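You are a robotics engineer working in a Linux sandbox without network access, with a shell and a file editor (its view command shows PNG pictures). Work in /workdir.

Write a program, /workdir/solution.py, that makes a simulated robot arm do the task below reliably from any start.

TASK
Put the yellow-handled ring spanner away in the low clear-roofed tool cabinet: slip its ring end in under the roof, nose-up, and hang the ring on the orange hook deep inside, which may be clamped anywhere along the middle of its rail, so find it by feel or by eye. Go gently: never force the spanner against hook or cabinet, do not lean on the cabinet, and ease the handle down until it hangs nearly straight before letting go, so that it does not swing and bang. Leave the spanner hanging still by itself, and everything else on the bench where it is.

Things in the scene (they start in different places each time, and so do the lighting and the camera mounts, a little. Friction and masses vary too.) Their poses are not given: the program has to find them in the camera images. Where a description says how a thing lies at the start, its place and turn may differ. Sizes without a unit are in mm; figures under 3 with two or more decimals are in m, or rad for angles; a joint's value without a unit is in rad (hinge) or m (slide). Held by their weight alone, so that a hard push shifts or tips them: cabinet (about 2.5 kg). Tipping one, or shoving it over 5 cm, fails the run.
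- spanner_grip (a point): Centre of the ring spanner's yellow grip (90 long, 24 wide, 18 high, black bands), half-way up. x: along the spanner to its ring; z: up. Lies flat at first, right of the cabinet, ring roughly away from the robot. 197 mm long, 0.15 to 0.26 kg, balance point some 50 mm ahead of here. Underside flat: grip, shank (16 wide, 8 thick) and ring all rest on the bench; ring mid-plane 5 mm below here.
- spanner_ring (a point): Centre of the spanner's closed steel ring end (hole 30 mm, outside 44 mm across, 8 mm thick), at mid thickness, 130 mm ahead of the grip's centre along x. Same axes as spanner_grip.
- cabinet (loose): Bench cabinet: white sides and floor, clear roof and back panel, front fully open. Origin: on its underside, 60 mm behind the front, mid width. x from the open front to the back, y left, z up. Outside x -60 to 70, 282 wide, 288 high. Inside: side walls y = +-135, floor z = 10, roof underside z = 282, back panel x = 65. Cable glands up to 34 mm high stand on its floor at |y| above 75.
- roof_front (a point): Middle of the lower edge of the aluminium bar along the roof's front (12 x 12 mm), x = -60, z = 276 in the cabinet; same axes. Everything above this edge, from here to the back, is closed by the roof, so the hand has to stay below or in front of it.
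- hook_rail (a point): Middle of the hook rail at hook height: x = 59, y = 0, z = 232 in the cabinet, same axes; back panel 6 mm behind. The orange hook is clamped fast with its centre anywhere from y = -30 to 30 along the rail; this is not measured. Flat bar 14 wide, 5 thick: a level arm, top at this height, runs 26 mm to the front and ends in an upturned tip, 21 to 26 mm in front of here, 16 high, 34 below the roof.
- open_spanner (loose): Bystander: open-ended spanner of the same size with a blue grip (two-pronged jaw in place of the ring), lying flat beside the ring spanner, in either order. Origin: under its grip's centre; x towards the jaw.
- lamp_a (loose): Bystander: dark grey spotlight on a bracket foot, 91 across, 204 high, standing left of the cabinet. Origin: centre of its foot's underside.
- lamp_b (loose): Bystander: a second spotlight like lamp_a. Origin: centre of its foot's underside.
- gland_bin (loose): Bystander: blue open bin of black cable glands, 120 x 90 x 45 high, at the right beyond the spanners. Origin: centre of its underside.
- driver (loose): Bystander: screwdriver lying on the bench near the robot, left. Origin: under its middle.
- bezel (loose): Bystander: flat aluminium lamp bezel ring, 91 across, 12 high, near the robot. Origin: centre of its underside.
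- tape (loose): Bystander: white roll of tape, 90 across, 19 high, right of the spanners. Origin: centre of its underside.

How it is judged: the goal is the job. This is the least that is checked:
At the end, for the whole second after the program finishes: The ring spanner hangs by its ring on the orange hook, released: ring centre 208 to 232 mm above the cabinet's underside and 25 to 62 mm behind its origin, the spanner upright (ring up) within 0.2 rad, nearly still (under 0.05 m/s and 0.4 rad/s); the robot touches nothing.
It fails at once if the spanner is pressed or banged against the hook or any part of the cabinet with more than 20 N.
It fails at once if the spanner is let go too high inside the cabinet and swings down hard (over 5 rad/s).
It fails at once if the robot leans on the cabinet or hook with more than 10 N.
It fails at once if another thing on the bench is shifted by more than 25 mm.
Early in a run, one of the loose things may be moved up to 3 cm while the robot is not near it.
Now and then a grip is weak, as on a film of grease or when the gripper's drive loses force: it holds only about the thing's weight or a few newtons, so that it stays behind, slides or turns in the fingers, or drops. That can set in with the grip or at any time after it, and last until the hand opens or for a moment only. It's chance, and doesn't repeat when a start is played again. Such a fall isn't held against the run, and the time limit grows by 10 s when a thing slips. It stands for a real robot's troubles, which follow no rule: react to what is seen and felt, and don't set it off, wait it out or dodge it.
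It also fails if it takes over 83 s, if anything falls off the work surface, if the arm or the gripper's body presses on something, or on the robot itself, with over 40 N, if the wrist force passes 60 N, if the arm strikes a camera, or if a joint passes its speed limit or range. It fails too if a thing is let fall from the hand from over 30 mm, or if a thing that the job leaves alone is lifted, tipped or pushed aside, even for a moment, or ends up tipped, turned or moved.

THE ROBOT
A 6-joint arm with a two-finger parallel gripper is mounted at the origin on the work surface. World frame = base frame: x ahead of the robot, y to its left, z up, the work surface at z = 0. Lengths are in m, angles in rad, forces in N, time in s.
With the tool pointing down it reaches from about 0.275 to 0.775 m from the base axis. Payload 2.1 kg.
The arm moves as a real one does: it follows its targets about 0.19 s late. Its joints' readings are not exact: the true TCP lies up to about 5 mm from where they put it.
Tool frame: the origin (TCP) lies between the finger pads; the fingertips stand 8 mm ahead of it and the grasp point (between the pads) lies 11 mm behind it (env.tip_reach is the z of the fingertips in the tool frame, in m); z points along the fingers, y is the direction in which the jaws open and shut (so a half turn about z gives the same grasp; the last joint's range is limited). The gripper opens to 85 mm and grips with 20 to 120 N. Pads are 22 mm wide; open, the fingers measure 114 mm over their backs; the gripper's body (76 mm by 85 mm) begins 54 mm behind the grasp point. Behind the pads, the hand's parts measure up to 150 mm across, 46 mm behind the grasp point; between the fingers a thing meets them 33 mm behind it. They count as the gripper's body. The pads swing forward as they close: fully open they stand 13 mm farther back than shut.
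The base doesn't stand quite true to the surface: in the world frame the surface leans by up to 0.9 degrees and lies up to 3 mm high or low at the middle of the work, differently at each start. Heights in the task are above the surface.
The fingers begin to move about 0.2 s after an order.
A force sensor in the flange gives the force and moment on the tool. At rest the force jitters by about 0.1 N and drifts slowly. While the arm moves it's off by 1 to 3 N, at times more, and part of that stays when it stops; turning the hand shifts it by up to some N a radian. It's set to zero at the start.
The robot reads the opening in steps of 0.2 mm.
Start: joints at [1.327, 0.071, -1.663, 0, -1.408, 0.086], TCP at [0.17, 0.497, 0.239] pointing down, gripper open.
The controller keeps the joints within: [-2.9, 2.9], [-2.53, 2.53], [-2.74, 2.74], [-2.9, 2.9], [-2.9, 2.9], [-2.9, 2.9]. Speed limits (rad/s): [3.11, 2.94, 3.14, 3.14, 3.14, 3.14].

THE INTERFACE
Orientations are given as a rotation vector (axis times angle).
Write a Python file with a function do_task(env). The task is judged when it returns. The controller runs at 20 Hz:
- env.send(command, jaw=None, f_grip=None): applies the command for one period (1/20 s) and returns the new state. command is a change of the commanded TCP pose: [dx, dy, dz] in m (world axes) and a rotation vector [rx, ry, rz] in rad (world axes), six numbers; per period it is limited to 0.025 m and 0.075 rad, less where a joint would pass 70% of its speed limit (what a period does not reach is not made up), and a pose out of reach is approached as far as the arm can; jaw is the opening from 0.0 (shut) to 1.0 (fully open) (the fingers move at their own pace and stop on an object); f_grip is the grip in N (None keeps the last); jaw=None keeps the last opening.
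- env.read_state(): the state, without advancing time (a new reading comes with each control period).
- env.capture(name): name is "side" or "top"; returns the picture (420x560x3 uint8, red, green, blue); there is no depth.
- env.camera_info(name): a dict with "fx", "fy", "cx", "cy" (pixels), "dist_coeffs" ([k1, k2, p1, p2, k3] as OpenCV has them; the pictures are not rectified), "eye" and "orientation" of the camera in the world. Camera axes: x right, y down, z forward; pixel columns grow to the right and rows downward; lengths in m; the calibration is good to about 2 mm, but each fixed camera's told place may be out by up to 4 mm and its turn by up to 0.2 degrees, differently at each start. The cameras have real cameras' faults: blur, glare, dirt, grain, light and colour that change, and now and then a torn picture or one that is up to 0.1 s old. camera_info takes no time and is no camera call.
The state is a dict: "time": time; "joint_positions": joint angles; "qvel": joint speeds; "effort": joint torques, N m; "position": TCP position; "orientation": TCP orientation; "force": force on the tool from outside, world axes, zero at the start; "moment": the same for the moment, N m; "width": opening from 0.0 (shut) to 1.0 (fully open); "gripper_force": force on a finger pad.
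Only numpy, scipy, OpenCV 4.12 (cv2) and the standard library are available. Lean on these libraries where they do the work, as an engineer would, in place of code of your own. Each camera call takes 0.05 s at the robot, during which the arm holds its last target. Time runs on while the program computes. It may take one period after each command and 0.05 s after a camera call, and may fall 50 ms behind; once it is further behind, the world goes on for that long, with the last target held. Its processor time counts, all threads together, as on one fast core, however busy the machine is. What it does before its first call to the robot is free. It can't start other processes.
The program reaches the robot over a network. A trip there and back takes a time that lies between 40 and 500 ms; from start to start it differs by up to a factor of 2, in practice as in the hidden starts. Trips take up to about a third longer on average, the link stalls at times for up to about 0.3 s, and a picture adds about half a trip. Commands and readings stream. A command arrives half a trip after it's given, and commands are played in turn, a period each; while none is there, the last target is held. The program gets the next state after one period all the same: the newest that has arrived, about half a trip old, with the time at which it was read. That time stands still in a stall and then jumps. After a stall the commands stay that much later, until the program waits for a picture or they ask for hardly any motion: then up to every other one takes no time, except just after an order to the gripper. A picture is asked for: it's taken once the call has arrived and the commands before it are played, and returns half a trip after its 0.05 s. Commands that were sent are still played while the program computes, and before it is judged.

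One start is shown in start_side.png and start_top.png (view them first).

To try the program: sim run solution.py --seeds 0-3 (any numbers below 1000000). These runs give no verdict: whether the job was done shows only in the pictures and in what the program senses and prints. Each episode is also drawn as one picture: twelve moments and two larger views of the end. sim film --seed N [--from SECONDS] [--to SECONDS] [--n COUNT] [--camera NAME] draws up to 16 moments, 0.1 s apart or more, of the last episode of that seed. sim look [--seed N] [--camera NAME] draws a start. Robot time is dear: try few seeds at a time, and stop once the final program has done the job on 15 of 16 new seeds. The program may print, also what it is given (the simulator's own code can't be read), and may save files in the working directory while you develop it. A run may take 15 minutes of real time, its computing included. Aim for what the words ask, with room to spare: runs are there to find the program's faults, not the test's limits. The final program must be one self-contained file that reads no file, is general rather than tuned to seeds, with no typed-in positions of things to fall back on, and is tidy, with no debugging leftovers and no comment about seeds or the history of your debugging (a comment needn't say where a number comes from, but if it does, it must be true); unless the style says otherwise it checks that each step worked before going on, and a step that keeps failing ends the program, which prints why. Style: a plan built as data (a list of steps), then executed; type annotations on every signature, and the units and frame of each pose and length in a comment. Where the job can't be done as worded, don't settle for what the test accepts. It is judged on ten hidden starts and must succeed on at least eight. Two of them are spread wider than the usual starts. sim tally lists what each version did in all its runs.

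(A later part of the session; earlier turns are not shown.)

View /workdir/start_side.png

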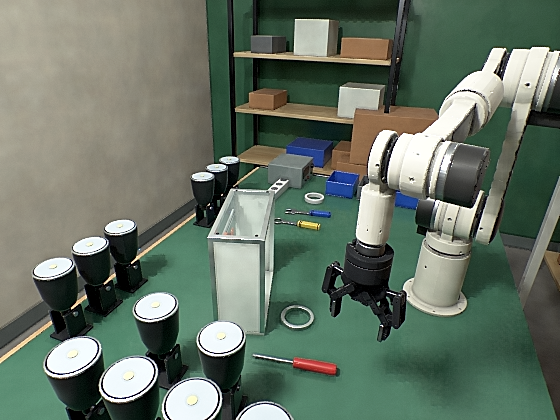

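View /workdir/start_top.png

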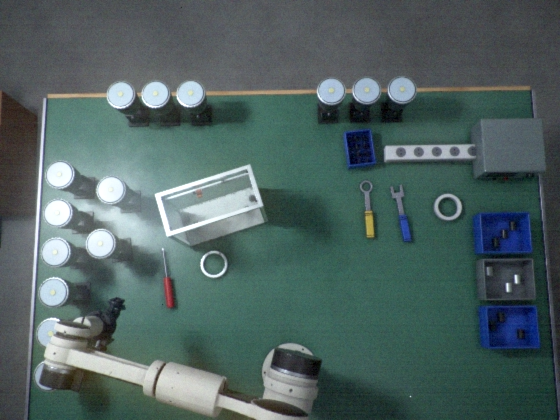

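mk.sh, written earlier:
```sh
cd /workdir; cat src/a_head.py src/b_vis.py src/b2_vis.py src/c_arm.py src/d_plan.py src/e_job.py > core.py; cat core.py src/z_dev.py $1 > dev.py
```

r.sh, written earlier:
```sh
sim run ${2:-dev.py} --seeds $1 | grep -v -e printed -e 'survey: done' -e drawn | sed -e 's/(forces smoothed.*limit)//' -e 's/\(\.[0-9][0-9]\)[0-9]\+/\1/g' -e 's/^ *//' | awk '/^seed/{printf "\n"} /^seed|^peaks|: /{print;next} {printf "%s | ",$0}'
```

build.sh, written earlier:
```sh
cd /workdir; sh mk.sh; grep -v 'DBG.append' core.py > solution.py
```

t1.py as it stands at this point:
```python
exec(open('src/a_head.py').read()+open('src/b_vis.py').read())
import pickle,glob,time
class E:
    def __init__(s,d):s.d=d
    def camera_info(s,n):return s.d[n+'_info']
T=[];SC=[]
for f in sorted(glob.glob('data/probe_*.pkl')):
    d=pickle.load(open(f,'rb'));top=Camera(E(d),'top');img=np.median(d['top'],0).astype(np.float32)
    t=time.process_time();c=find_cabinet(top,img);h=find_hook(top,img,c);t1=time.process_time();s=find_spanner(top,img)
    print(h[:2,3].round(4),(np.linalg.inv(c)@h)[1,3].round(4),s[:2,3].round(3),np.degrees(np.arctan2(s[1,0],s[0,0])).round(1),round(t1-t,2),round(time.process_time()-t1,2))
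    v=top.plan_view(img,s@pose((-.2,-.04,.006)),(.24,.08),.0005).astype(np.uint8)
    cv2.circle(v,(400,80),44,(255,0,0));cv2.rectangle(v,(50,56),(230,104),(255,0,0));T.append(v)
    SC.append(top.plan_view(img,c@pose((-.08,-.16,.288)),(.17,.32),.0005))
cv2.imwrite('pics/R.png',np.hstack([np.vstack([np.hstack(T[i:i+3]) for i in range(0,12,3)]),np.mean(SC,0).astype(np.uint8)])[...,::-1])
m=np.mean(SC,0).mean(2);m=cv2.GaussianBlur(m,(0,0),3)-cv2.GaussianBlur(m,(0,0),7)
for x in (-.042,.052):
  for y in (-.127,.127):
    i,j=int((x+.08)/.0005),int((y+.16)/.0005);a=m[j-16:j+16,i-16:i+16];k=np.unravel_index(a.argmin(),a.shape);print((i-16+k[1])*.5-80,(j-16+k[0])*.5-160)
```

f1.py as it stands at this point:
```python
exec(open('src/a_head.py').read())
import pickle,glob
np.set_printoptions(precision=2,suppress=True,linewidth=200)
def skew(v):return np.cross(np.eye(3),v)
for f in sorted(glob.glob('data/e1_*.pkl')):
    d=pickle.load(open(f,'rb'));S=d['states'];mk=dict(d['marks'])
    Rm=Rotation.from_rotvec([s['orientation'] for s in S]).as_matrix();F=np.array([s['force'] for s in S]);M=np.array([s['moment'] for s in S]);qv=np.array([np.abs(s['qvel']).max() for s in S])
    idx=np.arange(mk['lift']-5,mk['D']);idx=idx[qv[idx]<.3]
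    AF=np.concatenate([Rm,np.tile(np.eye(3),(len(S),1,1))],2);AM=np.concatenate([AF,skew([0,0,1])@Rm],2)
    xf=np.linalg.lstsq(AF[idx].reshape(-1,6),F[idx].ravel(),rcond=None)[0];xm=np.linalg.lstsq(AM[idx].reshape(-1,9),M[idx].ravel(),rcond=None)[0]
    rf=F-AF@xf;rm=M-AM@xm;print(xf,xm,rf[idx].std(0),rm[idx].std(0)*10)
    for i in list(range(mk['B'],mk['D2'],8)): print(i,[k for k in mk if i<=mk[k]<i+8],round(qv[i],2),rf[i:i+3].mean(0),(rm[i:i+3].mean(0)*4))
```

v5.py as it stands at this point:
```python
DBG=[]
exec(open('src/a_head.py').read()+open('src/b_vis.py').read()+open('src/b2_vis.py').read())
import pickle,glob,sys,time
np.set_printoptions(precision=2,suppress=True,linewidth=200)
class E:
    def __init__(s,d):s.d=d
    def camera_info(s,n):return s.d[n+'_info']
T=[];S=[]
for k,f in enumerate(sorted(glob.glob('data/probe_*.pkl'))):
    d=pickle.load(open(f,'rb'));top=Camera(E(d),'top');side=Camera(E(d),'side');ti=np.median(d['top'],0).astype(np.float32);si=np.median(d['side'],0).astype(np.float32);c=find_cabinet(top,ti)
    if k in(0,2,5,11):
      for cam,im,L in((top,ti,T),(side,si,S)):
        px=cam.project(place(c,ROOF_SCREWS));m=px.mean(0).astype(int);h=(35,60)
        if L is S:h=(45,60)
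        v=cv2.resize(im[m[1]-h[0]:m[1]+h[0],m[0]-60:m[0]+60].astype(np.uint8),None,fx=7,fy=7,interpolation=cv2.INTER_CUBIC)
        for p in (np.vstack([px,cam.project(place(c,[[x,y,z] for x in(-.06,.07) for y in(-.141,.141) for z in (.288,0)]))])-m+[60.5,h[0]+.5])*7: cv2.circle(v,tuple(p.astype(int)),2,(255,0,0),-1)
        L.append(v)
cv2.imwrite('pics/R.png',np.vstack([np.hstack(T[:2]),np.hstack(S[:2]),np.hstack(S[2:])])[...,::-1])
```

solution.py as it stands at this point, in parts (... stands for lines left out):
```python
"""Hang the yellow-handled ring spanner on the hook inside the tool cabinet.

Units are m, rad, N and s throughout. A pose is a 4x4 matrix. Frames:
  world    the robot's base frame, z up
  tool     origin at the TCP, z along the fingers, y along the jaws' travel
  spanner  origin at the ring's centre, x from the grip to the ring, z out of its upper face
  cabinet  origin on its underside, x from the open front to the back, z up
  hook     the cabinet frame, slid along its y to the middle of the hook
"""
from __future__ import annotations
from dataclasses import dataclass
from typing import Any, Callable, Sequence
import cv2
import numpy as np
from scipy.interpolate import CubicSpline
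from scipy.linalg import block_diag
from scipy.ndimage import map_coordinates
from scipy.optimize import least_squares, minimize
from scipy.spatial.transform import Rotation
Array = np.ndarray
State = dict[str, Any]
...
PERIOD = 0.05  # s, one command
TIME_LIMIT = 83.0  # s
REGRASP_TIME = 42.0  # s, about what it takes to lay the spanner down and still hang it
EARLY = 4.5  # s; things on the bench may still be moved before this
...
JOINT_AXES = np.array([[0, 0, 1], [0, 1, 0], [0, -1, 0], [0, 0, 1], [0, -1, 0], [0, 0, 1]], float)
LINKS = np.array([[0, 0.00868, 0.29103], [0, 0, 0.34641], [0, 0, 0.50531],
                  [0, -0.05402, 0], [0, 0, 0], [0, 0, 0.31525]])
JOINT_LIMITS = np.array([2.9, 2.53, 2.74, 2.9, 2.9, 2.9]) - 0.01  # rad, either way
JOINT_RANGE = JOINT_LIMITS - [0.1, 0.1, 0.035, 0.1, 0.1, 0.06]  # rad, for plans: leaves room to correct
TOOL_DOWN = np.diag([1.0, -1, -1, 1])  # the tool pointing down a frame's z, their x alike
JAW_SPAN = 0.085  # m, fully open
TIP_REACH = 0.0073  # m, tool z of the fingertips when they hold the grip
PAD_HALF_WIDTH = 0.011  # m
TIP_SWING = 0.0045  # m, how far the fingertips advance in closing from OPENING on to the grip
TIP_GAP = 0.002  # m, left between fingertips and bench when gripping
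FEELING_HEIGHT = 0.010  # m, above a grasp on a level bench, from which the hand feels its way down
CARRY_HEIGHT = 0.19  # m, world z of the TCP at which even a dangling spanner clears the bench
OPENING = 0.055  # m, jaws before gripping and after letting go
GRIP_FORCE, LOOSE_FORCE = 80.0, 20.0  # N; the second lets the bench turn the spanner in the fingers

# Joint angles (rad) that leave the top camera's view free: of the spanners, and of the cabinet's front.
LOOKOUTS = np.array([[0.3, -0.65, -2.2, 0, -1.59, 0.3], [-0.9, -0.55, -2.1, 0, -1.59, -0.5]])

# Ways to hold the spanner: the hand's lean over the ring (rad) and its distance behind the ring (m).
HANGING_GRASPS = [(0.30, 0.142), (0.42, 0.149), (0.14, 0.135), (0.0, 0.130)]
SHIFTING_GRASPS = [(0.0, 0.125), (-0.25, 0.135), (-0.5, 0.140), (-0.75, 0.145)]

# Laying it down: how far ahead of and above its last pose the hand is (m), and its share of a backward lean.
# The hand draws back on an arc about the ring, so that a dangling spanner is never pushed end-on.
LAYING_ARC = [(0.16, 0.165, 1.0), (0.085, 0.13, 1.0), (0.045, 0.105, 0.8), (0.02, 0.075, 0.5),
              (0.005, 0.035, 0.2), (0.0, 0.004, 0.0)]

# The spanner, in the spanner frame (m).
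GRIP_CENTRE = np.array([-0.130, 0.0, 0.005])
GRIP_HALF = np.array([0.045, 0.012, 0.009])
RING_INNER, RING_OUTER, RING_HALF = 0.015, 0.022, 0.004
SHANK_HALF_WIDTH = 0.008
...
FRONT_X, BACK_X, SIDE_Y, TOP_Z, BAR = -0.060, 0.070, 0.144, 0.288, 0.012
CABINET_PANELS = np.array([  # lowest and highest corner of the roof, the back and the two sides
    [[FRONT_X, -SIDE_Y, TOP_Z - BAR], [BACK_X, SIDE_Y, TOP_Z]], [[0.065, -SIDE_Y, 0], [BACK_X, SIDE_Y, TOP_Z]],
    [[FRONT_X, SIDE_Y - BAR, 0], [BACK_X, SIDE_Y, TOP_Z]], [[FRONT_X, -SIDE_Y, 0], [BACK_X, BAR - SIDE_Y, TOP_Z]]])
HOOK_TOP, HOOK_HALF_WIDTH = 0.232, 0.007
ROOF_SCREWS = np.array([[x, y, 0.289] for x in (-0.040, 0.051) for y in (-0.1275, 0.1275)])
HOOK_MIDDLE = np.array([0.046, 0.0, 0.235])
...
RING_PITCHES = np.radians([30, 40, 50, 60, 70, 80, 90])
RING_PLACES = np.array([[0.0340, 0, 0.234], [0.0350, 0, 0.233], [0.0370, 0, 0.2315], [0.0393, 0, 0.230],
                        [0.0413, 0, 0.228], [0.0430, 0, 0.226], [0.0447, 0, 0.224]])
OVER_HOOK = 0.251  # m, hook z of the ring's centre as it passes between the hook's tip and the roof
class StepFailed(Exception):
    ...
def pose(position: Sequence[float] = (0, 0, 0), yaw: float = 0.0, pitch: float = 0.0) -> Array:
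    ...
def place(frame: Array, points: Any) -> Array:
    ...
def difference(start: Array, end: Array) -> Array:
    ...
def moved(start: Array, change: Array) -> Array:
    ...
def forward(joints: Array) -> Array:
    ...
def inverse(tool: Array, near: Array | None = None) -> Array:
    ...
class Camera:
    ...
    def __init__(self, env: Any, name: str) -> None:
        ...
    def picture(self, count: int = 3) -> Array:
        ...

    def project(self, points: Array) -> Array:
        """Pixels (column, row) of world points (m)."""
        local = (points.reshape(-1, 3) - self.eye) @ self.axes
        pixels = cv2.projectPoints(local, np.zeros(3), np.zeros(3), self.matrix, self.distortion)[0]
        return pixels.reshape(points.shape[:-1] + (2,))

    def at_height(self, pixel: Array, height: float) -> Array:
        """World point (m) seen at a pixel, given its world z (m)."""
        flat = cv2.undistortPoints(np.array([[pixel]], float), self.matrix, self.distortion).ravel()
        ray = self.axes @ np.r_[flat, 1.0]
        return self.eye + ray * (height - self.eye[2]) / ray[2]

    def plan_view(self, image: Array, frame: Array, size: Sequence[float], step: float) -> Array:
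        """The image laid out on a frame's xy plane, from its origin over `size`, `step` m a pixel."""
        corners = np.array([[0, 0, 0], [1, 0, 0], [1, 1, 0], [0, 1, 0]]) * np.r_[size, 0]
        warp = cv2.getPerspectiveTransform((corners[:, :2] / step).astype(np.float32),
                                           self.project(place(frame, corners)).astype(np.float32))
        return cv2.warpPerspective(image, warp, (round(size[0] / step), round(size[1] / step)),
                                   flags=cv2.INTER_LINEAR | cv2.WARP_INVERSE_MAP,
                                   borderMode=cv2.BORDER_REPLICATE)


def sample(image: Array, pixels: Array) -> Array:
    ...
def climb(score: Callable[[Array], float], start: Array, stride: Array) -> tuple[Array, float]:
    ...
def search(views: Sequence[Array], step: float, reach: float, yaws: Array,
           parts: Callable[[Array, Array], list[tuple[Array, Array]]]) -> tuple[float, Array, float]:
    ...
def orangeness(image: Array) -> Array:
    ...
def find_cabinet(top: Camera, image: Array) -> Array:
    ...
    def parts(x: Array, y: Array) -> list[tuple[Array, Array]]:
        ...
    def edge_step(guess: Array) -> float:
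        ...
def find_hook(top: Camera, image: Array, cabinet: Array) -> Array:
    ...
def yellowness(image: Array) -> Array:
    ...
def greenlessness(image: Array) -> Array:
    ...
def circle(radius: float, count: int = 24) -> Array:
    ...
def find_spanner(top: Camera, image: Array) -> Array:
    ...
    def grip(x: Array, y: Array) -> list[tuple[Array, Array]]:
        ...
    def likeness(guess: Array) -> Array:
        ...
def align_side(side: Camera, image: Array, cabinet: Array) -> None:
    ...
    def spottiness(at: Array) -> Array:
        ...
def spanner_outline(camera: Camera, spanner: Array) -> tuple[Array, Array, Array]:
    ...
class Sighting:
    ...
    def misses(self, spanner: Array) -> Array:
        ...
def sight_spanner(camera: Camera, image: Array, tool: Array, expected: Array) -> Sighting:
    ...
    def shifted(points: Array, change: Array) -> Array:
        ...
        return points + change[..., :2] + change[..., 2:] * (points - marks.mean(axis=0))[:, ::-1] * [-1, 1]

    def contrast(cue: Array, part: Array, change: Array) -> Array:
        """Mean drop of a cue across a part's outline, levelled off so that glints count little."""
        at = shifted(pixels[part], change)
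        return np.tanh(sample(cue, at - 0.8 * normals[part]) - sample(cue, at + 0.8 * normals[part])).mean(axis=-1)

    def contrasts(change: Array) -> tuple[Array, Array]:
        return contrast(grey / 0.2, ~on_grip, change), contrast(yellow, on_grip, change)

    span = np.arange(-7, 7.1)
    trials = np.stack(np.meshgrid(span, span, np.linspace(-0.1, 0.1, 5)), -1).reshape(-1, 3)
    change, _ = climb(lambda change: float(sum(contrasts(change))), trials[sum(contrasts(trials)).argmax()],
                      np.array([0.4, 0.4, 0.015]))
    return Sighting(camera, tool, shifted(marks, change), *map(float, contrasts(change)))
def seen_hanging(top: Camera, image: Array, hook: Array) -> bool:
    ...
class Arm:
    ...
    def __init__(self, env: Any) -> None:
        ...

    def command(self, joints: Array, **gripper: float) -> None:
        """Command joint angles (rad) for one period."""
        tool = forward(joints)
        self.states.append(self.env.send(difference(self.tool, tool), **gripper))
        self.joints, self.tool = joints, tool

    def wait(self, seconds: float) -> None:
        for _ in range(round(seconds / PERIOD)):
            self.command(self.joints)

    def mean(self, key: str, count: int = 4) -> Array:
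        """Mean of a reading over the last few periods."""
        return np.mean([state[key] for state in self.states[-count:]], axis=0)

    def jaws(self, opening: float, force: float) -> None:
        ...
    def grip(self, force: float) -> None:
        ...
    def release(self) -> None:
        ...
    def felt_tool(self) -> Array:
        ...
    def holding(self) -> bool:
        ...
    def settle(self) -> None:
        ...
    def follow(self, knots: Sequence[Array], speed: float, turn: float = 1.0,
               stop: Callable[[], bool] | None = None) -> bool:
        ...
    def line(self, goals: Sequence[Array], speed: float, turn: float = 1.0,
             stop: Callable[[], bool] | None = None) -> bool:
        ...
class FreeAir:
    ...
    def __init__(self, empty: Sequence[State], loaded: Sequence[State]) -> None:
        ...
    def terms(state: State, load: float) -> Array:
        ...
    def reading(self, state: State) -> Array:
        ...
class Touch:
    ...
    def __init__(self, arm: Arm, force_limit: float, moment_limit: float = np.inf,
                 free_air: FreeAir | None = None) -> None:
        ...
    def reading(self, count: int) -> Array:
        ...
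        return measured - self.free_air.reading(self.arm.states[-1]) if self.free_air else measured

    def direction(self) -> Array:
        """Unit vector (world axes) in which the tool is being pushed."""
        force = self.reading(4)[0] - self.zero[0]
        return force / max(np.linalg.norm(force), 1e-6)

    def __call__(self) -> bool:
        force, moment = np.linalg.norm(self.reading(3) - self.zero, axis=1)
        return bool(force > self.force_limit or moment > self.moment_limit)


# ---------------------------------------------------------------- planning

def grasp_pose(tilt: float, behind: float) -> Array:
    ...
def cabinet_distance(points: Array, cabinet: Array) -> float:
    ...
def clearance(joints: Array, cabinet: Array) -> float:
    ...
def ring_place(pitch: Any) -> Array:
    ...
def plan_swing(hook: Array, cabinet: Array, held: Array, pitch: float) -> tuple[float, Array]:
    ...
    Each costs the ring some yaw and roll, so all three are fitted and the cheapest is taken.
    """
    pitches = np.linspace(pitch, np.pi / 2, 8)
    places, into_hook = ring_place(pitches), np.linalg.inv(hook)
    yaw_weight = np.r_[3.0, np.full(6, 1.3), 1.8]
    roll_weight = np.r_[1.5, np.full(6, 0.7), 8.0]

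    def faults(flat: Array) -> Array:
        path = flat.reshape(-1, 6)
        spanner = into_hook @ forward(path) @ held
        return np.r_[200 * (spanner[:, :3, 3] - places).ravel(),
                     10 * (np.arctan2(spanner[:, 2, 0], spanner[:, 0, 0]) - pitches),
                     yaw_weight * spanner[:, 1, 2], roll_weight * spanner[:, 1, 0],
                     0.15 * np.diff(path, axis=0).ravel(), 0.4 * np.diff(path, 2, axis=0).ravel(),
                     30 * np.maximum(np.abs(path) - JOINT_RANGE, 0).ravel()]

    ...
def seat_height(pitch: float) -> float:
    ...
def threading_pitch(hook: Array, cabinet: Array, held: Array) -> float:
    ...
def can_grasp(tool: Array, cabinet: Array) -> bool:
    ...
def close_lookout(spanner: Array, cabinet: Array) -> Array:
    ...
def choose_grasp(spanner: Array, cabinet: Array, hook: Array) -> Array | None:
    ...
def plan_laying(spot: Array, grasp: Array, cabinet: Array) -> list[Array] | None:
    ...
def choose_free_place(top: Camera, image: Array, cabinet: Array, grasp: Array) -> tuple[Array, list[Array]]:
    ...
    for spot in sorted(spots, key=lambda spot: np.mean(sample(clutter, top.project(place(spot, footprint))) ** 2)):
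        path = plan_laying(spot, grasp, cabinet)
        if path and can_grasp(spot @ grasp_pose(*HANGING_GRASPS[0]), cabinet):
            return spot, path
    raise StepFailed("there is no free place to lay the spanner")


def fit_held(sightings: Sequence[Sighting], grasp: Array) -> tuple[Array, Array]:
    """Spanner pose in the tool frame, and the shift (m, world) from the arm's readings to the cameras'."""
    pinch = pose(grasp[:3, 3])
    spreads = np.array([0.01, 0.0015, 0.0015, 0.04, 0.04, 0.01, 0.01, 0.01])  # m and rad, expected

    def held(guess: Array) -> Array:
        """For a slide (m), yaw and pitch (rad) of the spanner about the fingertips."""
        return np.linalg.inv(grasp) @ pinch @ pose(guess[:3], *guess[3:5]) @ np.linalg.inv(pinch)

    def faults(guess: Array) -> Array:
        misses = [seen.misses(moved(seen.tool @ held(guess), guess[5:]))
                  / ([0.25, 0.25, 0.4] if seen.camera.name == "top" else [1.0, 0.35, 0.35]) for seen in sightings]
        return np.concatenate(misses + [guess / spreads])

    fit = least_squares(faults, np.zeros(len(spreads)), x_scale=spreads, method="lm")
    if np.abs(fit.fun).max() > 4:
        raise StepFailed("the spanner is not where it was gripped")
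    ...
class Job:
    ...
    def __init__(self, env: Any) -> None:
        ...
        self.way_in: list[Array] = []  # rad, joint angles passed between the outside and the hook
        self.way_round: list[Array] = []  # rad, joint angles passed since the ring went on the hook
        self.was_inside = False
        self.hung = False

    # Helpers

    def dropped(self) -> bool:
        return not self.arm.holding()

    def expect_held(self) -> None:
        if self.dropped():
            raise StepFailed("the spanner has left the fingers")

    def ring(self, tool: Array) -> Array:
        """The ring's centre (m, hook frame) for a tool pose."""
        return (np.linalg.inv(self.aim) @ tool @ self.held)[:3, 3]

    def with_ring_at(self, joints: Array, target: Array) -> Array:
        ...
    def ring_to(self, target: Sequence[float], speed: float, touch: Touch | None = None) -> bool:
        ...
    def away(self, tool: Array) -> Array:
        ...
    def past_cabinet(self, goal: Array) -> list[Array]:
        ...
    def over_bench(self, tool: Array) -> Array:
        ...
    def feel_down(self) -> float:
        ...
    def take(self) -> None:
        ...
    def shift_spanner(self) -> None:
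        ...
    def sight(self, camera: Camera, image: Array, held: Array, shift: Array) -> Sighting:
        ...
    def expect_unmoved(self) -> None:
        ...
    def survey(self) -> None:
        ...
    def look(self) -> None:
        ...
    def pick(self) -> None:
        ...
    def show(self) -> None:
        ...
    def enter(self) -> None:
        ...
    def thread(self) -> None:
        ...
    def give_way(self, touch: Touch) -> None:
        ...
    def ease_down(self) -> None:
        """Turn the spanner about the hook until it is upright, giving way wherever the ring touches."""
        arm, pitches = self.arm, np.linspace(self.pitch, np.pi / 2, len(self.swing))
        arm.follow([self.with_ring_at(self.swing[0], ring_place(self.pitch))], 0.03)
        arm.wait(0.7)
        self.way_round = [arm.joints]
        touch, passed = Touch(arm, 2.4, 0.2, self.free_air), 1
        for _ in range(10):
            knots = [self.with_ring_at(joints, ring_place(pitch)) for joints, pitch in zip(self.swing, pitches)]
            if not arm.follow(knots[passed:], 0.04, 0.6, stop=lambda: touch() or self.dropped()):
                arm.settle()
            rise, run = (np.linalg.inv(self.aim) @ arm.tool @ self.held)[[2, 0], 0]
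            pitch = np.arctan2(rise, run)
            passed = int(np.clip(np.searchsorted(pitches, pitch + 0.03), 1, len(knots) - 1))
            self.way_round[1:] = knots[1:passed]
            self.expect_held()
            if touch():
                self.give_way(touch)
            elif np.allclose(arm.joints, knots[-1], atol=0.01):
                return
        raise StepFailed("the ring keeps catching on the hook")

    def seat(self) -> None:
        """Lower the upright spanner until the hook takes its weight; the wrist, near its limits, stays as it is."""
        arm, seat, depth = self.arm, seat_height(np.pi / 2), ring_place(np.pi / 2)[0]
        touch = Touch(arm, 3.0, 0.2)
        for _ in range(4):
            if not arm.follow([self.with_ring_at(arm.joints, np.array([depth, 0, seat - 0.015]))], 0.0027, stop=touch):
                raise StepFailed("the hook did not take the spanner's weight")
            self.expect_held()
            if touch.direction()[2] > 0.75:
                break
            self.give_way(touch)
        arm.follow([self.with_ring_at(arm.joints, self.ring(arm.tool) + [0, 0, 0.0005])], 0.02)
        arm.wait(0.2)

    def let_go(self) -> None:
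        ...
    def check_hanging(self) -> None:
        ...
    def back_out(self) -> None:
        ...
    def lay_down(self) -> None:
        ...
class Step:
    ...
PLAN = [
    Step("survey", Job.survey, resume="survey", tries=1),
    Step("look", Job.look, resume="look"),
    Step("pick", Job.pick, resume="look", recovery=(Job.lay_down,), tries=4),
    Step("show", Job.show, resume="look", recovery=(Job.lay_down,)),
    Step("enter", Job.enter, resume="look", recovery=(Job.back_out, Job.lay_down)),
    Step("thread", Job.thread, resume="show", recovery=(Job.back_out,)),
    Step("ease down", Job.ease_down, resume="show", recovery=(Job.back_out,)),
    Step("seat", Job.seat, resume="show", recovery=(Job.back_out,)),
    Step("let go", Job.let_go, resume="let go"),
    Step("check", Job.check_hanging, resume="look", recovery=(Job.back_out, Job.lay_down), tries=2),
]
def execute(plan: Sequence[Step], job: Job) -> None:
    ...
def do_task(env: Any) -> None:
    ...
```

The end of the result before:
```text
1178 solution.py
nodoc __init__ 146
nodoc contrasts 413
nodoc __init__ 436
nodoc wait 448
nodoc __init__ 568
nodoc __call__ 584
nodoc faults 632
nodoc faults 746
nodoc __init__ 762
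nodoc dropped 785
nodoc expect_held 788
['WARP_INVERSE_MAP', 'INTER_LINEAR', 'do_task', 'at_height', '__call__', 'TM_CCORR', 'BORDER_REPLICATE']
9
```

```bash
cd /workdir && python3 - <<'E'
import re
def rep(f,a,b):
    s=open(f).read();assert a in s,(f,a);open(f,'w').write(s.replace(a,b,1))
s=open('src/b_vis.py').read() if 'def at_height' in open('src/b_vis.py').read() else None
for f in ('src/a_head.py','src/b_vis.py'):
    s=open(f).read()
    if 'def at_height' in s:
        a=s.index('    def at_height');b=s.index('    def plan_view');open(f,'w').write(s[:a]+s[b:])
rep('src/b2_vis.py','''-> tuple[Array, Array]:
        return contrast(''','''-> tuple[Array, Array]:
        """The contrast of the steel and of the grip."""
        return contrast(''')
rep('src/c_arm.py','''seconds: float) -> None:
''','''seconds: float) -> None:
        """Hold the commanded pose, while the readings keep coming."""
''')
rep('src/c_arm.py','''    def __call__(self) -> bool:
''','''    def __call__(self) -> bool:
        """Whether force or moment has changed by more than its limit."""
''')
rep('src/d_plan.py','''    def faults(flat: Array) -> Array:
''','''    def faults(flat: Array) -> Array:
        """Weighted errors of the ring's place and turn, roughness of the path, and joints out of range."""
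''')
rep('src/d_plan.py','''    def faults(guess: Array) -> Array:
''','''    def faults(guess: Array) -> Array:
        """The misses in the pictures (px) and the guess itself, each over its expected size."""
''')
rep('src/e_job.py','''    def dropped(self) -> bool:
''','''    def dropped(self) -> bool:
        """Whether the spanner has left the fingers."""
''')
rep('src/e_job.py','''    def expect_held(self) -> None:
''','''    def expect_held(self) -> None:
        """Fail the step if the spanner has left the fingers."""
''')
rep('src/e_job.py','''                break
            self.give_way(touch)
''','''                break
            self.give_way(touch)
        else:
            raise StepFailed("the ring does not settle on the hook")
''')
rep('src/a_head.py','''Units are m, rad, N and s throughout. A pose is a 4x4 matrix. Frames:''','''Units are m, rad, N and s throughout. A pose is a 4x4 matrix; it is in the world frame unless noted. Frames:''')
rep('src/a_head.py','''# Ways to hold the spanner: the hand's lean over the ring (rad) and its distance behind the ring (m).''','''# Ways to hold the spanner: the hand's lean over the ring (rad) and its distance behind it (m, spanner frame).''')
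rep('src/a_head.py','''how far ahead of and above its last pose the hand is (m), and its share of a backward lean.''','''the hand's x and z (m, spanner frame) from where it ends, and its share of a backward lean.''')
E
sh build.sh; awk 'length>120{print FNR": "length}' solution.py; sed -n '/^class Job/,$p' solution.py
```

```bash
cd /workdir && sim run solution.py --seeds 100-103 | grep -v ': done$' 
```

```text
class Job:
    """What is known so far, and the steps that act on it. Poses are in the world unless noted."""

    def __init__(self, env: Any) -> None:
        self.arm, self.top, self.side = Arm(env), Camera(env, "top"), Camera(env, "side")
        self.bench_picture = np.empty(0)  # from the top, before the arm covers the middle of the bench
        self.cabinet = self.hook = np.eye(4)  # as the top camera sees them
        self.lying: Array | None = None  # the spanner, where it was last seen or laid on the bench
        self.bench_felt: Array | None = None  # m, world point where the fingertips last met the bench
        self.grasp = np.eye(4)  # the tool in the spanner frame, as planned
        self.held = np.eye(4)  # the spanner in the tool frame, as measured
        self.held_width = 0.0  # the jaws' opening then, as a share of their span
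        self.shift = np.zeros(3)  # m, from the arm's readings to what the cameras see
        self.aim = np.eye(4)  # the hook frame in the arm's own terms
        self.pitch = 0.0  # rad, of the spanner while the ring goes over the hook
        self.swing = np.empty((0, 6))  # rad, joint path from there to upright
        self.empty_readings: list[State] = []  # taken in free air before the first pick
        self.lifted_at = 0  # index of the first reading with the spanner in the air
        self.free_air: FreeAir | None = None
        self.way_in: list[Array] = []  # rad, joint angles passed between the outside and the hook
        self.way_round: list[Array] = []  # rad, joint angles passed since the ring went on the hook
        self.was_inside = False
        self.hung = False

    # Helpers

    def dropped(self) -> bool:
        """Whether the spanner has left the fingers."""
        return not self.arm.holding()

    def expect_held(self) -> None:
        """Fail the step if the spanner has left the fingers."""
        if self.dropped():
            raise StepFailed("the spanner has left the fingers")

    def ring(self, tool: Array) -> Array:
        """The ring's centre (m, hook frame) for a tool pose."""
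        return (np.linalg.inv(self.aim) @ tool @ self.held)[:3, 3]

    def with_ring_at(self, joints: Array, target: Array) -> Array:
        """Joint angles (rad) with the same wrist that have the ring's centre at a target (m, hook frame)."""
        fit = least_squares(lambda first: self.ring(forward(np.r_[first, joints[3:]])) - target,
                            joints[:3], method="lm")
        return np.r_[fit.x, joints[3:]]

    def ring_to(self, target: Sequence[float], speed: float, touch: Touch | None = None) -> bool:
        """Slide the ring's centre to a target (m, hook frame) at `speed` (m/s); True if a touch ended it."""
        goal = moved(self.arm.tool, self.aim[:3, :3] @ (target - self.ring(self.arm.tool)))
        return self.arm.line([goal], speed, stop=touch)

    def away(self, tool: Array) -> Array:
        """Joint angles (rad) with a tool pose raised and drawn back to where it can pass the cabinet."""
        depth = place(np.linalg.inv(self.cabinet), tool[:3, 3])[0]
        room = max(np.hypot(*tool[:2, 3]) - 0.21, 0)
        back = self.cabinet[:3, 0] * np.clip(-0.28 - depth, -room, 0)
        return inverse(moved(tool, back + [0, 0, CARRY_HEIGHT - tool[2, 3]]))

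    def past_cabinet(self, goal: Array) -> list[Array]:
        """Joint angles (rad) that lead from here round the cabinet's front towards those of a goal."""
        start = self.away(self.arm.tool)
        count = 1 + int(abs(goal[0] - start[0]) / 0.35)
        return [self.away(forward(joints)) for joints in np.linspace(start, goal, count, endpoint=False)]

    def over_bench(self, tool: Array) -> Array:
        """A grasp's tool pose, at the height from which to feel for the bench: lower if it was felt nearby."""
        if self.bench_felt is not None and np.linalg.norm(self.bench_felt[:2] - tool[:2, 3]) < 0.08:
            return moved(tool, np.array([0, 0, self.bench_felt[2]]))
        return moved(tool, np.array([0, 0, FEELING_HEIGHT]))

    def feel_down(self) -> float:
        """Lower the hand slowly until it touches; the TCP's world z there (m)."""
        self.arm.wait(0.4)
        lowest = moved(self.arm.tool, np.array([0, 0, -0.035]))
        if not self.arm.line([lowest], 0.004, stop=Touch(self.arm, 3.0)):
            raise StepFailed("the bench was not felt")
        return self.arm.states[-2]["position"][2]

    def take(self) -> None:
        """Grip the lying spanner and lift it, allowing for the cameras' shift if that is known by now."""
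        arm, tool = self.arm, moved(self.lying @ self.grasp, -self.shift * [1, 1, 0])
        start, bump = self.over_bench(tool), Touch(arm, 9.0)
        way = [inverse(moved(start, np.array([0, 0, height]))) for height in (0.085, 0.055, 0.035, 0.015, 0)]
        if min(clearance(joints, self.cabinet) for joints in np.linspace(arm.joints, way[0], 8)) < 0.04:
            behind, above = forward(self.away(tool)), forward(way[0])
            way = [inverse(moved(behind, share * difference(behind, above))) for share in (0, 0.35, 0.7)] + way
        arm.follow(way, 0.25, 1.3)
        arm.wait(0.3)
        if bump():
            raise StepFailed("the fingers came down on something")
        self.empty_readings = self.empty_readings or arm.states[:]
        rise = self.feel_down() + TIP_SWING + TIP_GAP - tool[2, 3]
        if rise > 0.015:
            raise StepFailed("the fingers came down on something")
        self.bench_felt = np.r_[tool[:2, 3], rise]
        tool[2, 3] += rise
        arm.line([tool], 0.08)
        arm.wait(0.1)
        arm.grip(GRIP_FORCE)
        if not arm.holding():
            raise StepFailed("the fingers did not close on the grip")
        self.lifted_at = len(arm.states) + round(1 / PERIOD)
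        arm.line([moved(tool, np.array([0, 0, CARRY_HEIGHT - tool[2, 3]]))], 0.2, stop=self.dropped)
        self.expect_held()

    def shift_spanner(self) -> None:
        """Take the spanner any way that fits and lay it on a free part of the bench."""
        grasps = [grasp_pose(*way) @ pose(yaw=twist) for way in SHIFTING_GRASPS for twist in (0, np.pi)]
        grasp = next((grasp for grasp in grasps if can_grasp(self.lying @ grasp, self.cabinet)), None)
        if grasp is None:
            raise StepFailed("the spanner lies out of the hand's reach")
        self.grasp = grasp
        self.take()
        self.lay_down()
        self.look()

    def sight(self, camera: Camera, image: Array, held: Array, shift: Array) -> Sighting:
        """Find the spanner in a picture just taken, expecting it at `held` (tool frame) plus `shift` (m)."""
        self.arm.wait(2 * PERIOD)
        self.expect_held()
        tool = self.arm.felt_tool()
        seen = sight_spanner(camera, image, tool, moved(tool @ held, shift))
        return seen

    def expect_unmoved(self) -> None:
        """See from the side that the grip sits in the fingers as it was measured."""
        for count in (1, 3):
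            seen = self.sight(self.side, self.side.picture(count), self.held, self.shift)
            _, ring, grip = np.abs(seen.misses(moved(seen.tool @ self.held, self.shift)))
            squeeze = abs(self.arm.states[-1]["width"] - self.held_width) * JAW_SPAN
            if seen.grip > 0.08 and ring < 4.5 and grip < 2.5 and squeeze < 0.00035:  # px, px, m
                return
        raise StepFailed("the spanner has moved in the fingers")

    # Steps

    def survey(self) -> None:
        """Take a first picture of the whole bench and leave the start pose over the lamps."""
        self.arm.jaws(OPENING, GRIP_FORCE)
        self.bench_picture = self.top.picture(1)
        way = [inverse(moved(self.arm.tool, np.array([-0.01, -0.06, 0.07])), self.arm.joints), LOOKOUTS[0]]
        try:
            self.cabinet = find_cabinet(self.top, self.bench_picture)
            self.lying = find_spanner(self.top, self.bench_picture)
            lookout = close_lookout(self.lying, self.cabinet)
            way += [np.r_[lookout[0], LOOKOUTS[0, 1:5], lookout[5]], lookout]
        except StepFailed:
            self.lying = None
        self.arm.follow(way, 0.45, 1.2)

    def look(self) -> None:
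        """Find cabinet, hook and spanner from close by, until two looks in a row agree."""
        self.arm.wait(EARLY - self.arm.states[-1]["time"])
        lookouts = ([] if self.lying is None else [close_lookout(self.lying, self.cabinet)]) + list(LOOKOUTS)
        before = np.full((2, 3), np.inf)  # m, world; cabinet and ring at the last look
        for _ in range(6):
            lookout = lookouts.pop(0)
            if np.abs(lookout - self.arm.joints).max() > 0.2:
                self.arm.follow([lookout], 0.45, 1.3)
                self.arm.wait(0.1)
            image = self.top.picture(2)
            try:
                self.cabinet = find_cabinet(self.top, image)
                self.hook = find_hook(self.top, image, self.cabinet)
                if self.was_inside and seen_hanging(self.top, image, self.hook):
                    return self.check_hanging()
                self.lying = find_spanner(self.top, image)
            except StepFailed:
                if lookouts:
                    continue
                raise
            now = np.array([self.cabinet[:3, 3], self.lying[:3, 3]])
            if np.abs(now - before).max() < 0.003:
                return
            before = now
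            lookouts.insert(0, close_lookout(self.lying, self.cabinet))
        raise StepFailed("the spanner is not seen in one place")

    def pick(self) -> None:
        """Take the spanner in a grasp that can hang it; if none fits, first lay it somewhere better."""
        grasp = choose_grasp(self.lying, self.cabinet, self.hook)
        if grasp is None:
            self.shift_spanner()
            grasp = choose_grasp(self.lying, self.cabinet, self.hook)
        if grasp is None:
            raise StepFailed("no grasp for hanging fits where the spanner lies")
        self.grasp = grasp
        self.take()

    def show(self) -> None:
        """Measure the held spanner and the hook in the same pictures, so that the cameras' errors cancel.

        One picture is taken with the hand twisted, which tells a slide in the fingers from such an error.
        """
        self.expect_held()
        arm, planned = self.arm, np.linalg.inv(self.grasp)
        depth = np.clip(0.39 - np.hypot(*self.hook[:2, 3]), -0.165, -0.105)  # m, hook x; not too near the base
        straight = inverse(self.hook @ pose((depth, 0, 0.25), pitch=0.38) @ self.grasp)
        twisted = straight + [0, 0, 0, 0, 0, 0.9]
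        way = [] if np.abs(arm.joints - straight).max() < 0.1 else self.past_cabinet(twisted)
        arm.follow([*way, twisted], 0.3, 1.3, stop=self.dropped)
        arm.settle()
        sightings = [self.sight(self.top, self.top.picture(2), planned, np.zeros(3))]
        if sightings[0].steel < 0.12:
            raise StepFailed("the spanner has turned in the fingers")
        arm.follow([straight], 0.3, 1.3)
        arm.settle()
        from_top, from_side = self.top.picture(), self.side.picture(2)
        self.cabinet = find_cabinet(self.top, from_top)
        self.hook = find_hook(self.top, from_top, self.cabinet)
        align_side(self.side, from_side, self.cabinet)
        sightings += [self.sight(self.top, from_top, planned, np.zeros(3)),
                      self.sight(self.side, from_side, planned, np.zeros(3))]
        if sightings[1].steel < 0.12 or sightings[2].grip < 0.1:
            raise StepFailed("the spanner has turned in the fingers")
        self.held, self.shift = fit_held(sightings, self.grasp)
        self.held_width = arm.states[-1]["width"]
        droop, yaw = np.abs(difference(np.eye(4), self.grasp @ self.held)[4:])  # rad
        if (droop > 0.05 or yaw > 0.07) and arm.states[-1]["time"] < TIME_LIMIT - REGRASP_TIME:
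            raise StepFailed("the spanner sits askew in the fingers")
        self.aim = moved(self.hook, -self.shift)
        cabinet = moved(self.cabinet, -self.shift)
        self.pitch = threading_pitch(self.aim, cabinet, self.held)
        cost, self.swing = plan_swing(self.aim, cabinet, self.held, self.pitch)
        if cost > 3:
            raise StepFailed("the arm cannot bring the spanner upright at the hook")

    def enter(self) -> None:
        """Slip the ring in under the roof, nose-up, stopping short of the hook."""
        arm, threading = self.arm, forward(self.swing[0])
        self.way_in, self.was_inside = [arm.joints], True
        short = np.array([0, 0, OVER_HOOK - 0.002])  # m, hook frame
        arm.line([moved(threading, self.aim[:3, :3] @ (short - self.ring(threading)))], 0.11, stop=self.dropped)
        self.way_in.append(arm.joints)
        arm.wait(0.5)
        self.expect_unmoved()
        self.free_air = FreeAir(self.empty_readings, arm.states[self.lifted_at:])

    def thread(self) -> None:
        """Pass the ring over the hook's tip and lower it until it is felt to rest on the hook's arm."""
        arm, seat, depth = self.arm, seat_height(self.pitch), ring_place(self.pitch)[0]
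        moves = [(OVER_HOOK, 0.02), (seat + 0.005, 0.012), (seat - 0.008, 0.004)]  # hook z (m), speed (m/s)
        arm.wait(0.2)
        for _ in range(4):
            touch = Touch(arm, 3.5, 0.09)
            if not any(self.ring_to((depth, 0, height), speed, touch) for height, speed in moves):
                raise StepFailed("the ring did not meet the hook")
            contact = self.ring(arm.felt_tool())
            self.expect_held()
            if contact[2] < seat + 0.007:
                self.aim = self.aim @ pose((0, 0, contact[2] - seat))
                return
            # It met the tip or the rail: try again a little to the side that it is pushed to.
            self.ring_to(contact, 0.05)
            arm.wait(0.15)
            push = (self.aim[:3, :3].T @ touch.direction())[:2]
            self.ring_to((contact[0] - 0.002, contact[1], OVER_HOOK), 0.03)
            arm.settle()
            self.expect_unmoved()
            if contact[0] < depth - 0.004:
                self.aim = self.aim @ pose((0, 0, 0.003))
            else:
                push = push / np.linalg.norm(push) if np.linalg.norm(push) > 0.6 else np.array([1.0, 0])
                self.aim = self.aim @ pose((*(0.0025 * push), 0))
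        raise StepFailed("the ring does not go over the hook")

    def give_way(self, touch: Touch) -> None:
        """Move the ring, and the hook's supposed place with it, a little the way it is pushed."""
        self.arm.wait(0.3)
        target = self.ring(self.arm.tool)
        self.aim = moved(self.aim, 0.002 * touch.direction())
        self.arm.follow([self.with_ring_at(self.arm.joints, target)], 0.03)
        self.arm.wait(0.55)

    def ease_down(self) -> None:
        """Turn the spanner about the hook until it is upright, giving way wherever the ring touches."""
        arm, pitches = self.arm, np.linspace(self.pitch, np.pi / 2, len(self.swing))
        arm.follow([self.with_ring_at(self.swing[0], ring_place(self.pitch))], 0.03)
        arm.wait(0.7)
        self.way_round = [arm.joints]
        touch, passed = Touch(arm, 2.4, 0.2, self.free_air), 1
        for _ in range(10):
            knots = [self.with_ring_at(joints, ring_place(pitch)) for joints, pitch in zip(self.swing, pitches)]
            if not arm.follow(knots[passed:], 0.04, 0.6, stop=lambda: touch() or self.dropped()):
                arm.settle()
            rise, run = (np.linalg.inv(self.aim) @ arm.tool @ self.held)[[2, 0], 0]
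            pitch = np.arctan2(rise, run)
            passed = int(np.clip(np.searchsorted(pitches, pitch + 0.03), 1, len(knots) - 1))
            self.way_round[1:] = knots[1:passed]
            self.expect_held()
            if touch():
                self.give_way(touch)
            elif np.allclose(arm.joints, knots[-1], atol=0.01):
                return
        raise StepFailed("the ring keeps catching on the hook")

    def seat(self) -> None:
        """Lower the upright spanner until the hook takes its weight; the wrist, near its limits, stays as it is."""
        arm, seat, depth = self.arm, seat_height(np.pi / 2), ring_place(np.pi / 2)[0]
        touch = Touch(arm, 3.0, 0.2)
        for _ in range(4):
            if not arm.follow([self.with_ring_at(arm.joints, np.array([depth, 0, seat - 0.015]))], 0.0027, stop=touch):
                raise StepFailed("the hook did not take the spanner's weight")
            self.expect_held()
            if touch.direction()[2] > 0.75:
                break
            self.give_way(touch)
        else:
            raise StepFailed("the ring does not settle on the hook")
        arm.follow([self.with_ring_at(arm.joints, self.ring(arm.tool) + [0, 0, 0.0005])], 0.02)
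        arm.wait(0.2)

    def let_go(self) -> None:
        """Open the fingers and draw the hand back, as far as the joints' ranges allow."""
        arm = self.arm
        arm.release()
        knots, bounds = [arm.joints], (-JOINT_LIMITS, JOINT_LIMITS)
        for back in (0.025, 0.05, 0.075):  # m
            goal = moved(arm.tool, -back * self.aim[:3, 0])
            fit = least_squares(lambda joints: difference(forward(joints), goal) * [10, 10, 10, 1, 1, 1],
                                np.clip(knots[-1], *bounds), bounds=bounds)
            knots.append(fit.x)
        arm.follow(knots[1:], 0.07, 0.6)
        arm.wait(0.3)

    def check_hanging(self) -> None:
        """See that the spanner hangs there, and give any swing time to die away."""
        if not seen_hanging(self.top, self.top.picture(), self.hook):
            raise StepFailed("the spanner is not seen hanging on the hook")
        self.arm.wait(np.clip(TIME_LIMIT - 3 - self.arm.states[-1]["time"], 0, 2))
        self.hung = True

    # Recoveries

    def back_out(self) -> None:
        """Leave the cabinet the way the hand came in, lifting a ring that is still held off the hook."""
        arm = self.arm
        if self.dropped():
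            arm.release()
        arm.follow(self.way_round[::-1], 0.06, 0.8)
        if arm.holding() and self.ring(arm.tool)[0] > 0.01:
            for height in OVER_HOOK + np.array([0, 0.006, 0.012, 0.018]):
                arm.wait(0.5)
                touch = Touch(arm, 3.0)
                self.ring_to((*self.ring(arm.tool)[:2], height), 0.015, touch)
                if not self.ring_to((0.012, *self.ring(arm.tool)[1:]), 0.012, touch):
                    break
                self.ring_to(self.ring(arm.felt_tool()) + [0.002, 0, 0], 0.04)
            else:
                raise StepFailed("the ring does not come off the hook")
        arm.follow([arm.joints + (self.way_in[0] - arm.joints) / 2, self.way_in[0]], 0.12)
        self.way_in, self.way_round = [], []

    def lay_down(self) -> None:
        """Lay the spanner on the bench, however it has turned in the fingers, and raise the open hand."""
        arm = self.arm
        if arm.holding():
            self.lying, path = choose_free_place(self.top, self.bench_picture, self.cabinet, self.grasp)
            beside = self.away(forward(path[0]))
            arm.follow([*self.past_cabinet(beside), beside, path[0]], 0.35, 1.3)
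            arm.jaws(0.0, LOOSE_FORCE)
            arm.follow(path[1:], 0.11, 0.9)
            if arm.holding():
                self.bench_felt = np.r_[arm.tool[:2, 3], self.feel_down() - (self.lying @ self.grasp)[2, 3]]
                arm.line([moved(self.lying @ self.grasp, np.array([0, 0, self.bench_felt[2] + 0.002]))], 0.05)
        arm.release()
        if arm.tool[2, 3] < 0.08:
            arm.line([moved(arm.tool, np.array([0, 0, 0.1 - arm.tool[2, 3]]))], 0.25)
        else:
            arm.follow([self.away(arm.tool)], 0.35, 1.3)


@dataclass(frozen=True)
class Step:
    """One step of the plan. If it fails, `recovery` is run and the plan resumes at the step named `resume`."""

    name: str
    action: Callable[[Job], None]
    resume: str
    recovery: tuple[Callable[[Job], None], ...] = ()
    tries: int = 3


PLAN = [
    Step("survey", Job.survey, resume="survey", tries=1),
    Step("look", Job.look, resume="look"),
    Step("pick", Job.pick, resume="look", recovery=(Job.lay_down,), tries=4),
    Step("show", Job.show, resume="look", recovery=(Job.lay_down,)),
    Step("enter", Job.enter, resume="look", recovery=(Job.back_out, Job.lay_down)),
    Step("thread", Job.thread, resume="show", recovery=(Job.back_out,)),
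    Step("ease down", Job.ease_down, resume="show", recovery=(Job.back_out,)),
    Step("seat", Job.seat, resume="show", recovery=(Job.back_out,)),
    Step("let go", Job.let_go, resume="let go"),
    Step("check", Job.check_hanging, resume="look", recovery=(Job.back_out, Job.lay_down), tries=2),
]


def execute(plan: Sequence[Step], job: Job) -> None:
    """Run a plan's steps in order; raises StepFailed once a step has used up its tries."""
    names = [step.name for step in plan]
    failures = dict.fromkeys(names, 0)
    index = 0
    while index < len(plan) and not job.hung:
        step = plan[index]
        try:
            step.action(job)
            print(f"{job.arm.states[-1]['time']:5.1f} s  {step.name}: done")
            index += 1
        except StepFailed as failure:
            print(f"{job.arm.states[-1]['time']:5.1f} s  {step.name}: {failure}")
            failures[step.name] += 1
            if failures[step.name] >= step.tries:
                raise StepFailed(f"'{step.name}' failed {step.tries} times: {failure}") from failure
            for action in step.recovery:
                action(job)
            index = names.index(step.resume)


def do_task(env: Any) -> None:
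    """Put the ring spanner away on its hook."""
    try:
        execute(PLAN, Job(env))
        print("The spanner hangs on the hook.")
    except StepFailed as failure:
        print(f"Stopped: {failure}")
```

```text
seed 100: ran (48.13 s, 2.33 s of it while the program computed)
  peaks (forces smoothed over 0.04 s; joint_speed as a share of its limit): {'wrist_N': 14.7, 'joint_speed': 0.4}
  printed:
    The spanner hangs on the hook.
seed 101: ran (45.01 s, 1.63 s of it while the program computed)
  peaks (forces smoothed over 0.04 s; joint_speed as a share of its limit): {'wrist_N': 15.61, 'joint_speed': 0.4}
  printed:
    The spanner hangs on the hook.
seed 102: stopped at 83.00 s: out of time (83.0 s, 4.73 s of it while the program computed)
  peaks (forces smoothed over 0.04 s; joint_speed as a share of its limit): {'wrist_N': 29.81, 'joint_speed': 0.43}
  printed:
     25.7 s  show: the spanner is not where it was gripped
     55.1 s  show: the spanner is not where it was gripped
seed 103: ran (55.68 s, 2.1 s of it while the program computed)
  peaks (forces smoothed over 0.04 s; joint_speed as a share of its limit): {'wrist_N': 20.05, 'joint_speed': 0.44}
  printed:
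     16.0 s  pick: the spanner has left the fingers
    The spanner hangs on the hook.
seed 100 drawn, picture: /workdir/pics/film_51_100.png
seed 101 drawn, picture: /workdir/pics/film_51_101.png
seed 102 drawn, picture: /workdir/pics/film_51_102.png
seed 103 drawn, picture: /workdir/pics/film_51_103.png
4 run
```

View /workdir/pics/film_51_102.png

```bash
cd /workdir && cat > src/h_stop.py <<'E'

def HOOKS(plan):
    return [Step(s.name,s.action,s.resume,s.recovery,1) for s in plan[:4]]
E
sh mk.sh src/h_stop.py; sh r.sh 102
```

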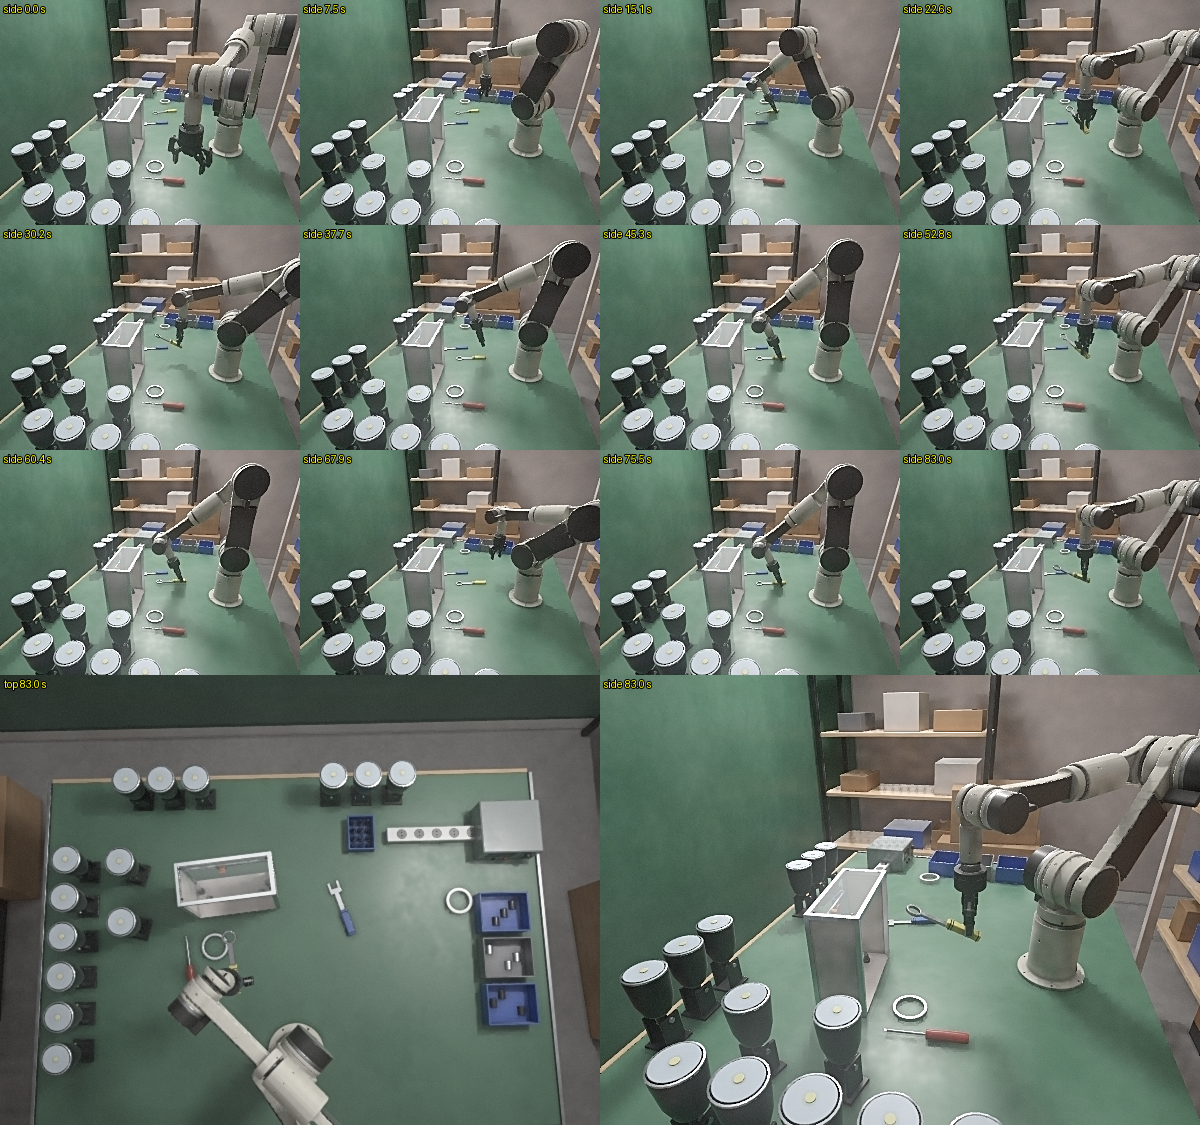

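```text

seed 102: ran (26.31 s, 0.73 s of it while the program computed)
peaks : {'wrist_N': 18.97, 'joint_speed': 0.4}
spanner 0.24 | spanner 0.25 | spanner 0.25 | 4.5 s  look: done
bench -3.28 tilt 0.40 | 17.4 s  pick: done
top 0.46 0.2 | top 0.46 0.14 | side 0.38 0.26 | fit [ -0.94   0.08   0.   -23.36  10.84   3.44   1.61  -0.41] [-0.   -0.07  0.04  0.03  0.13 -0.18 -0.05  0.06 -0.07 -0.09  0.06  0.   -0.58  0.27  0.34  0.16 -0.04] | swing 42.0 0.04 [ 0.43  0.14 -2.48 -2.61 -0.66  2.83] | 24.8 s  show: done
tag 22164 | 1 run |
```

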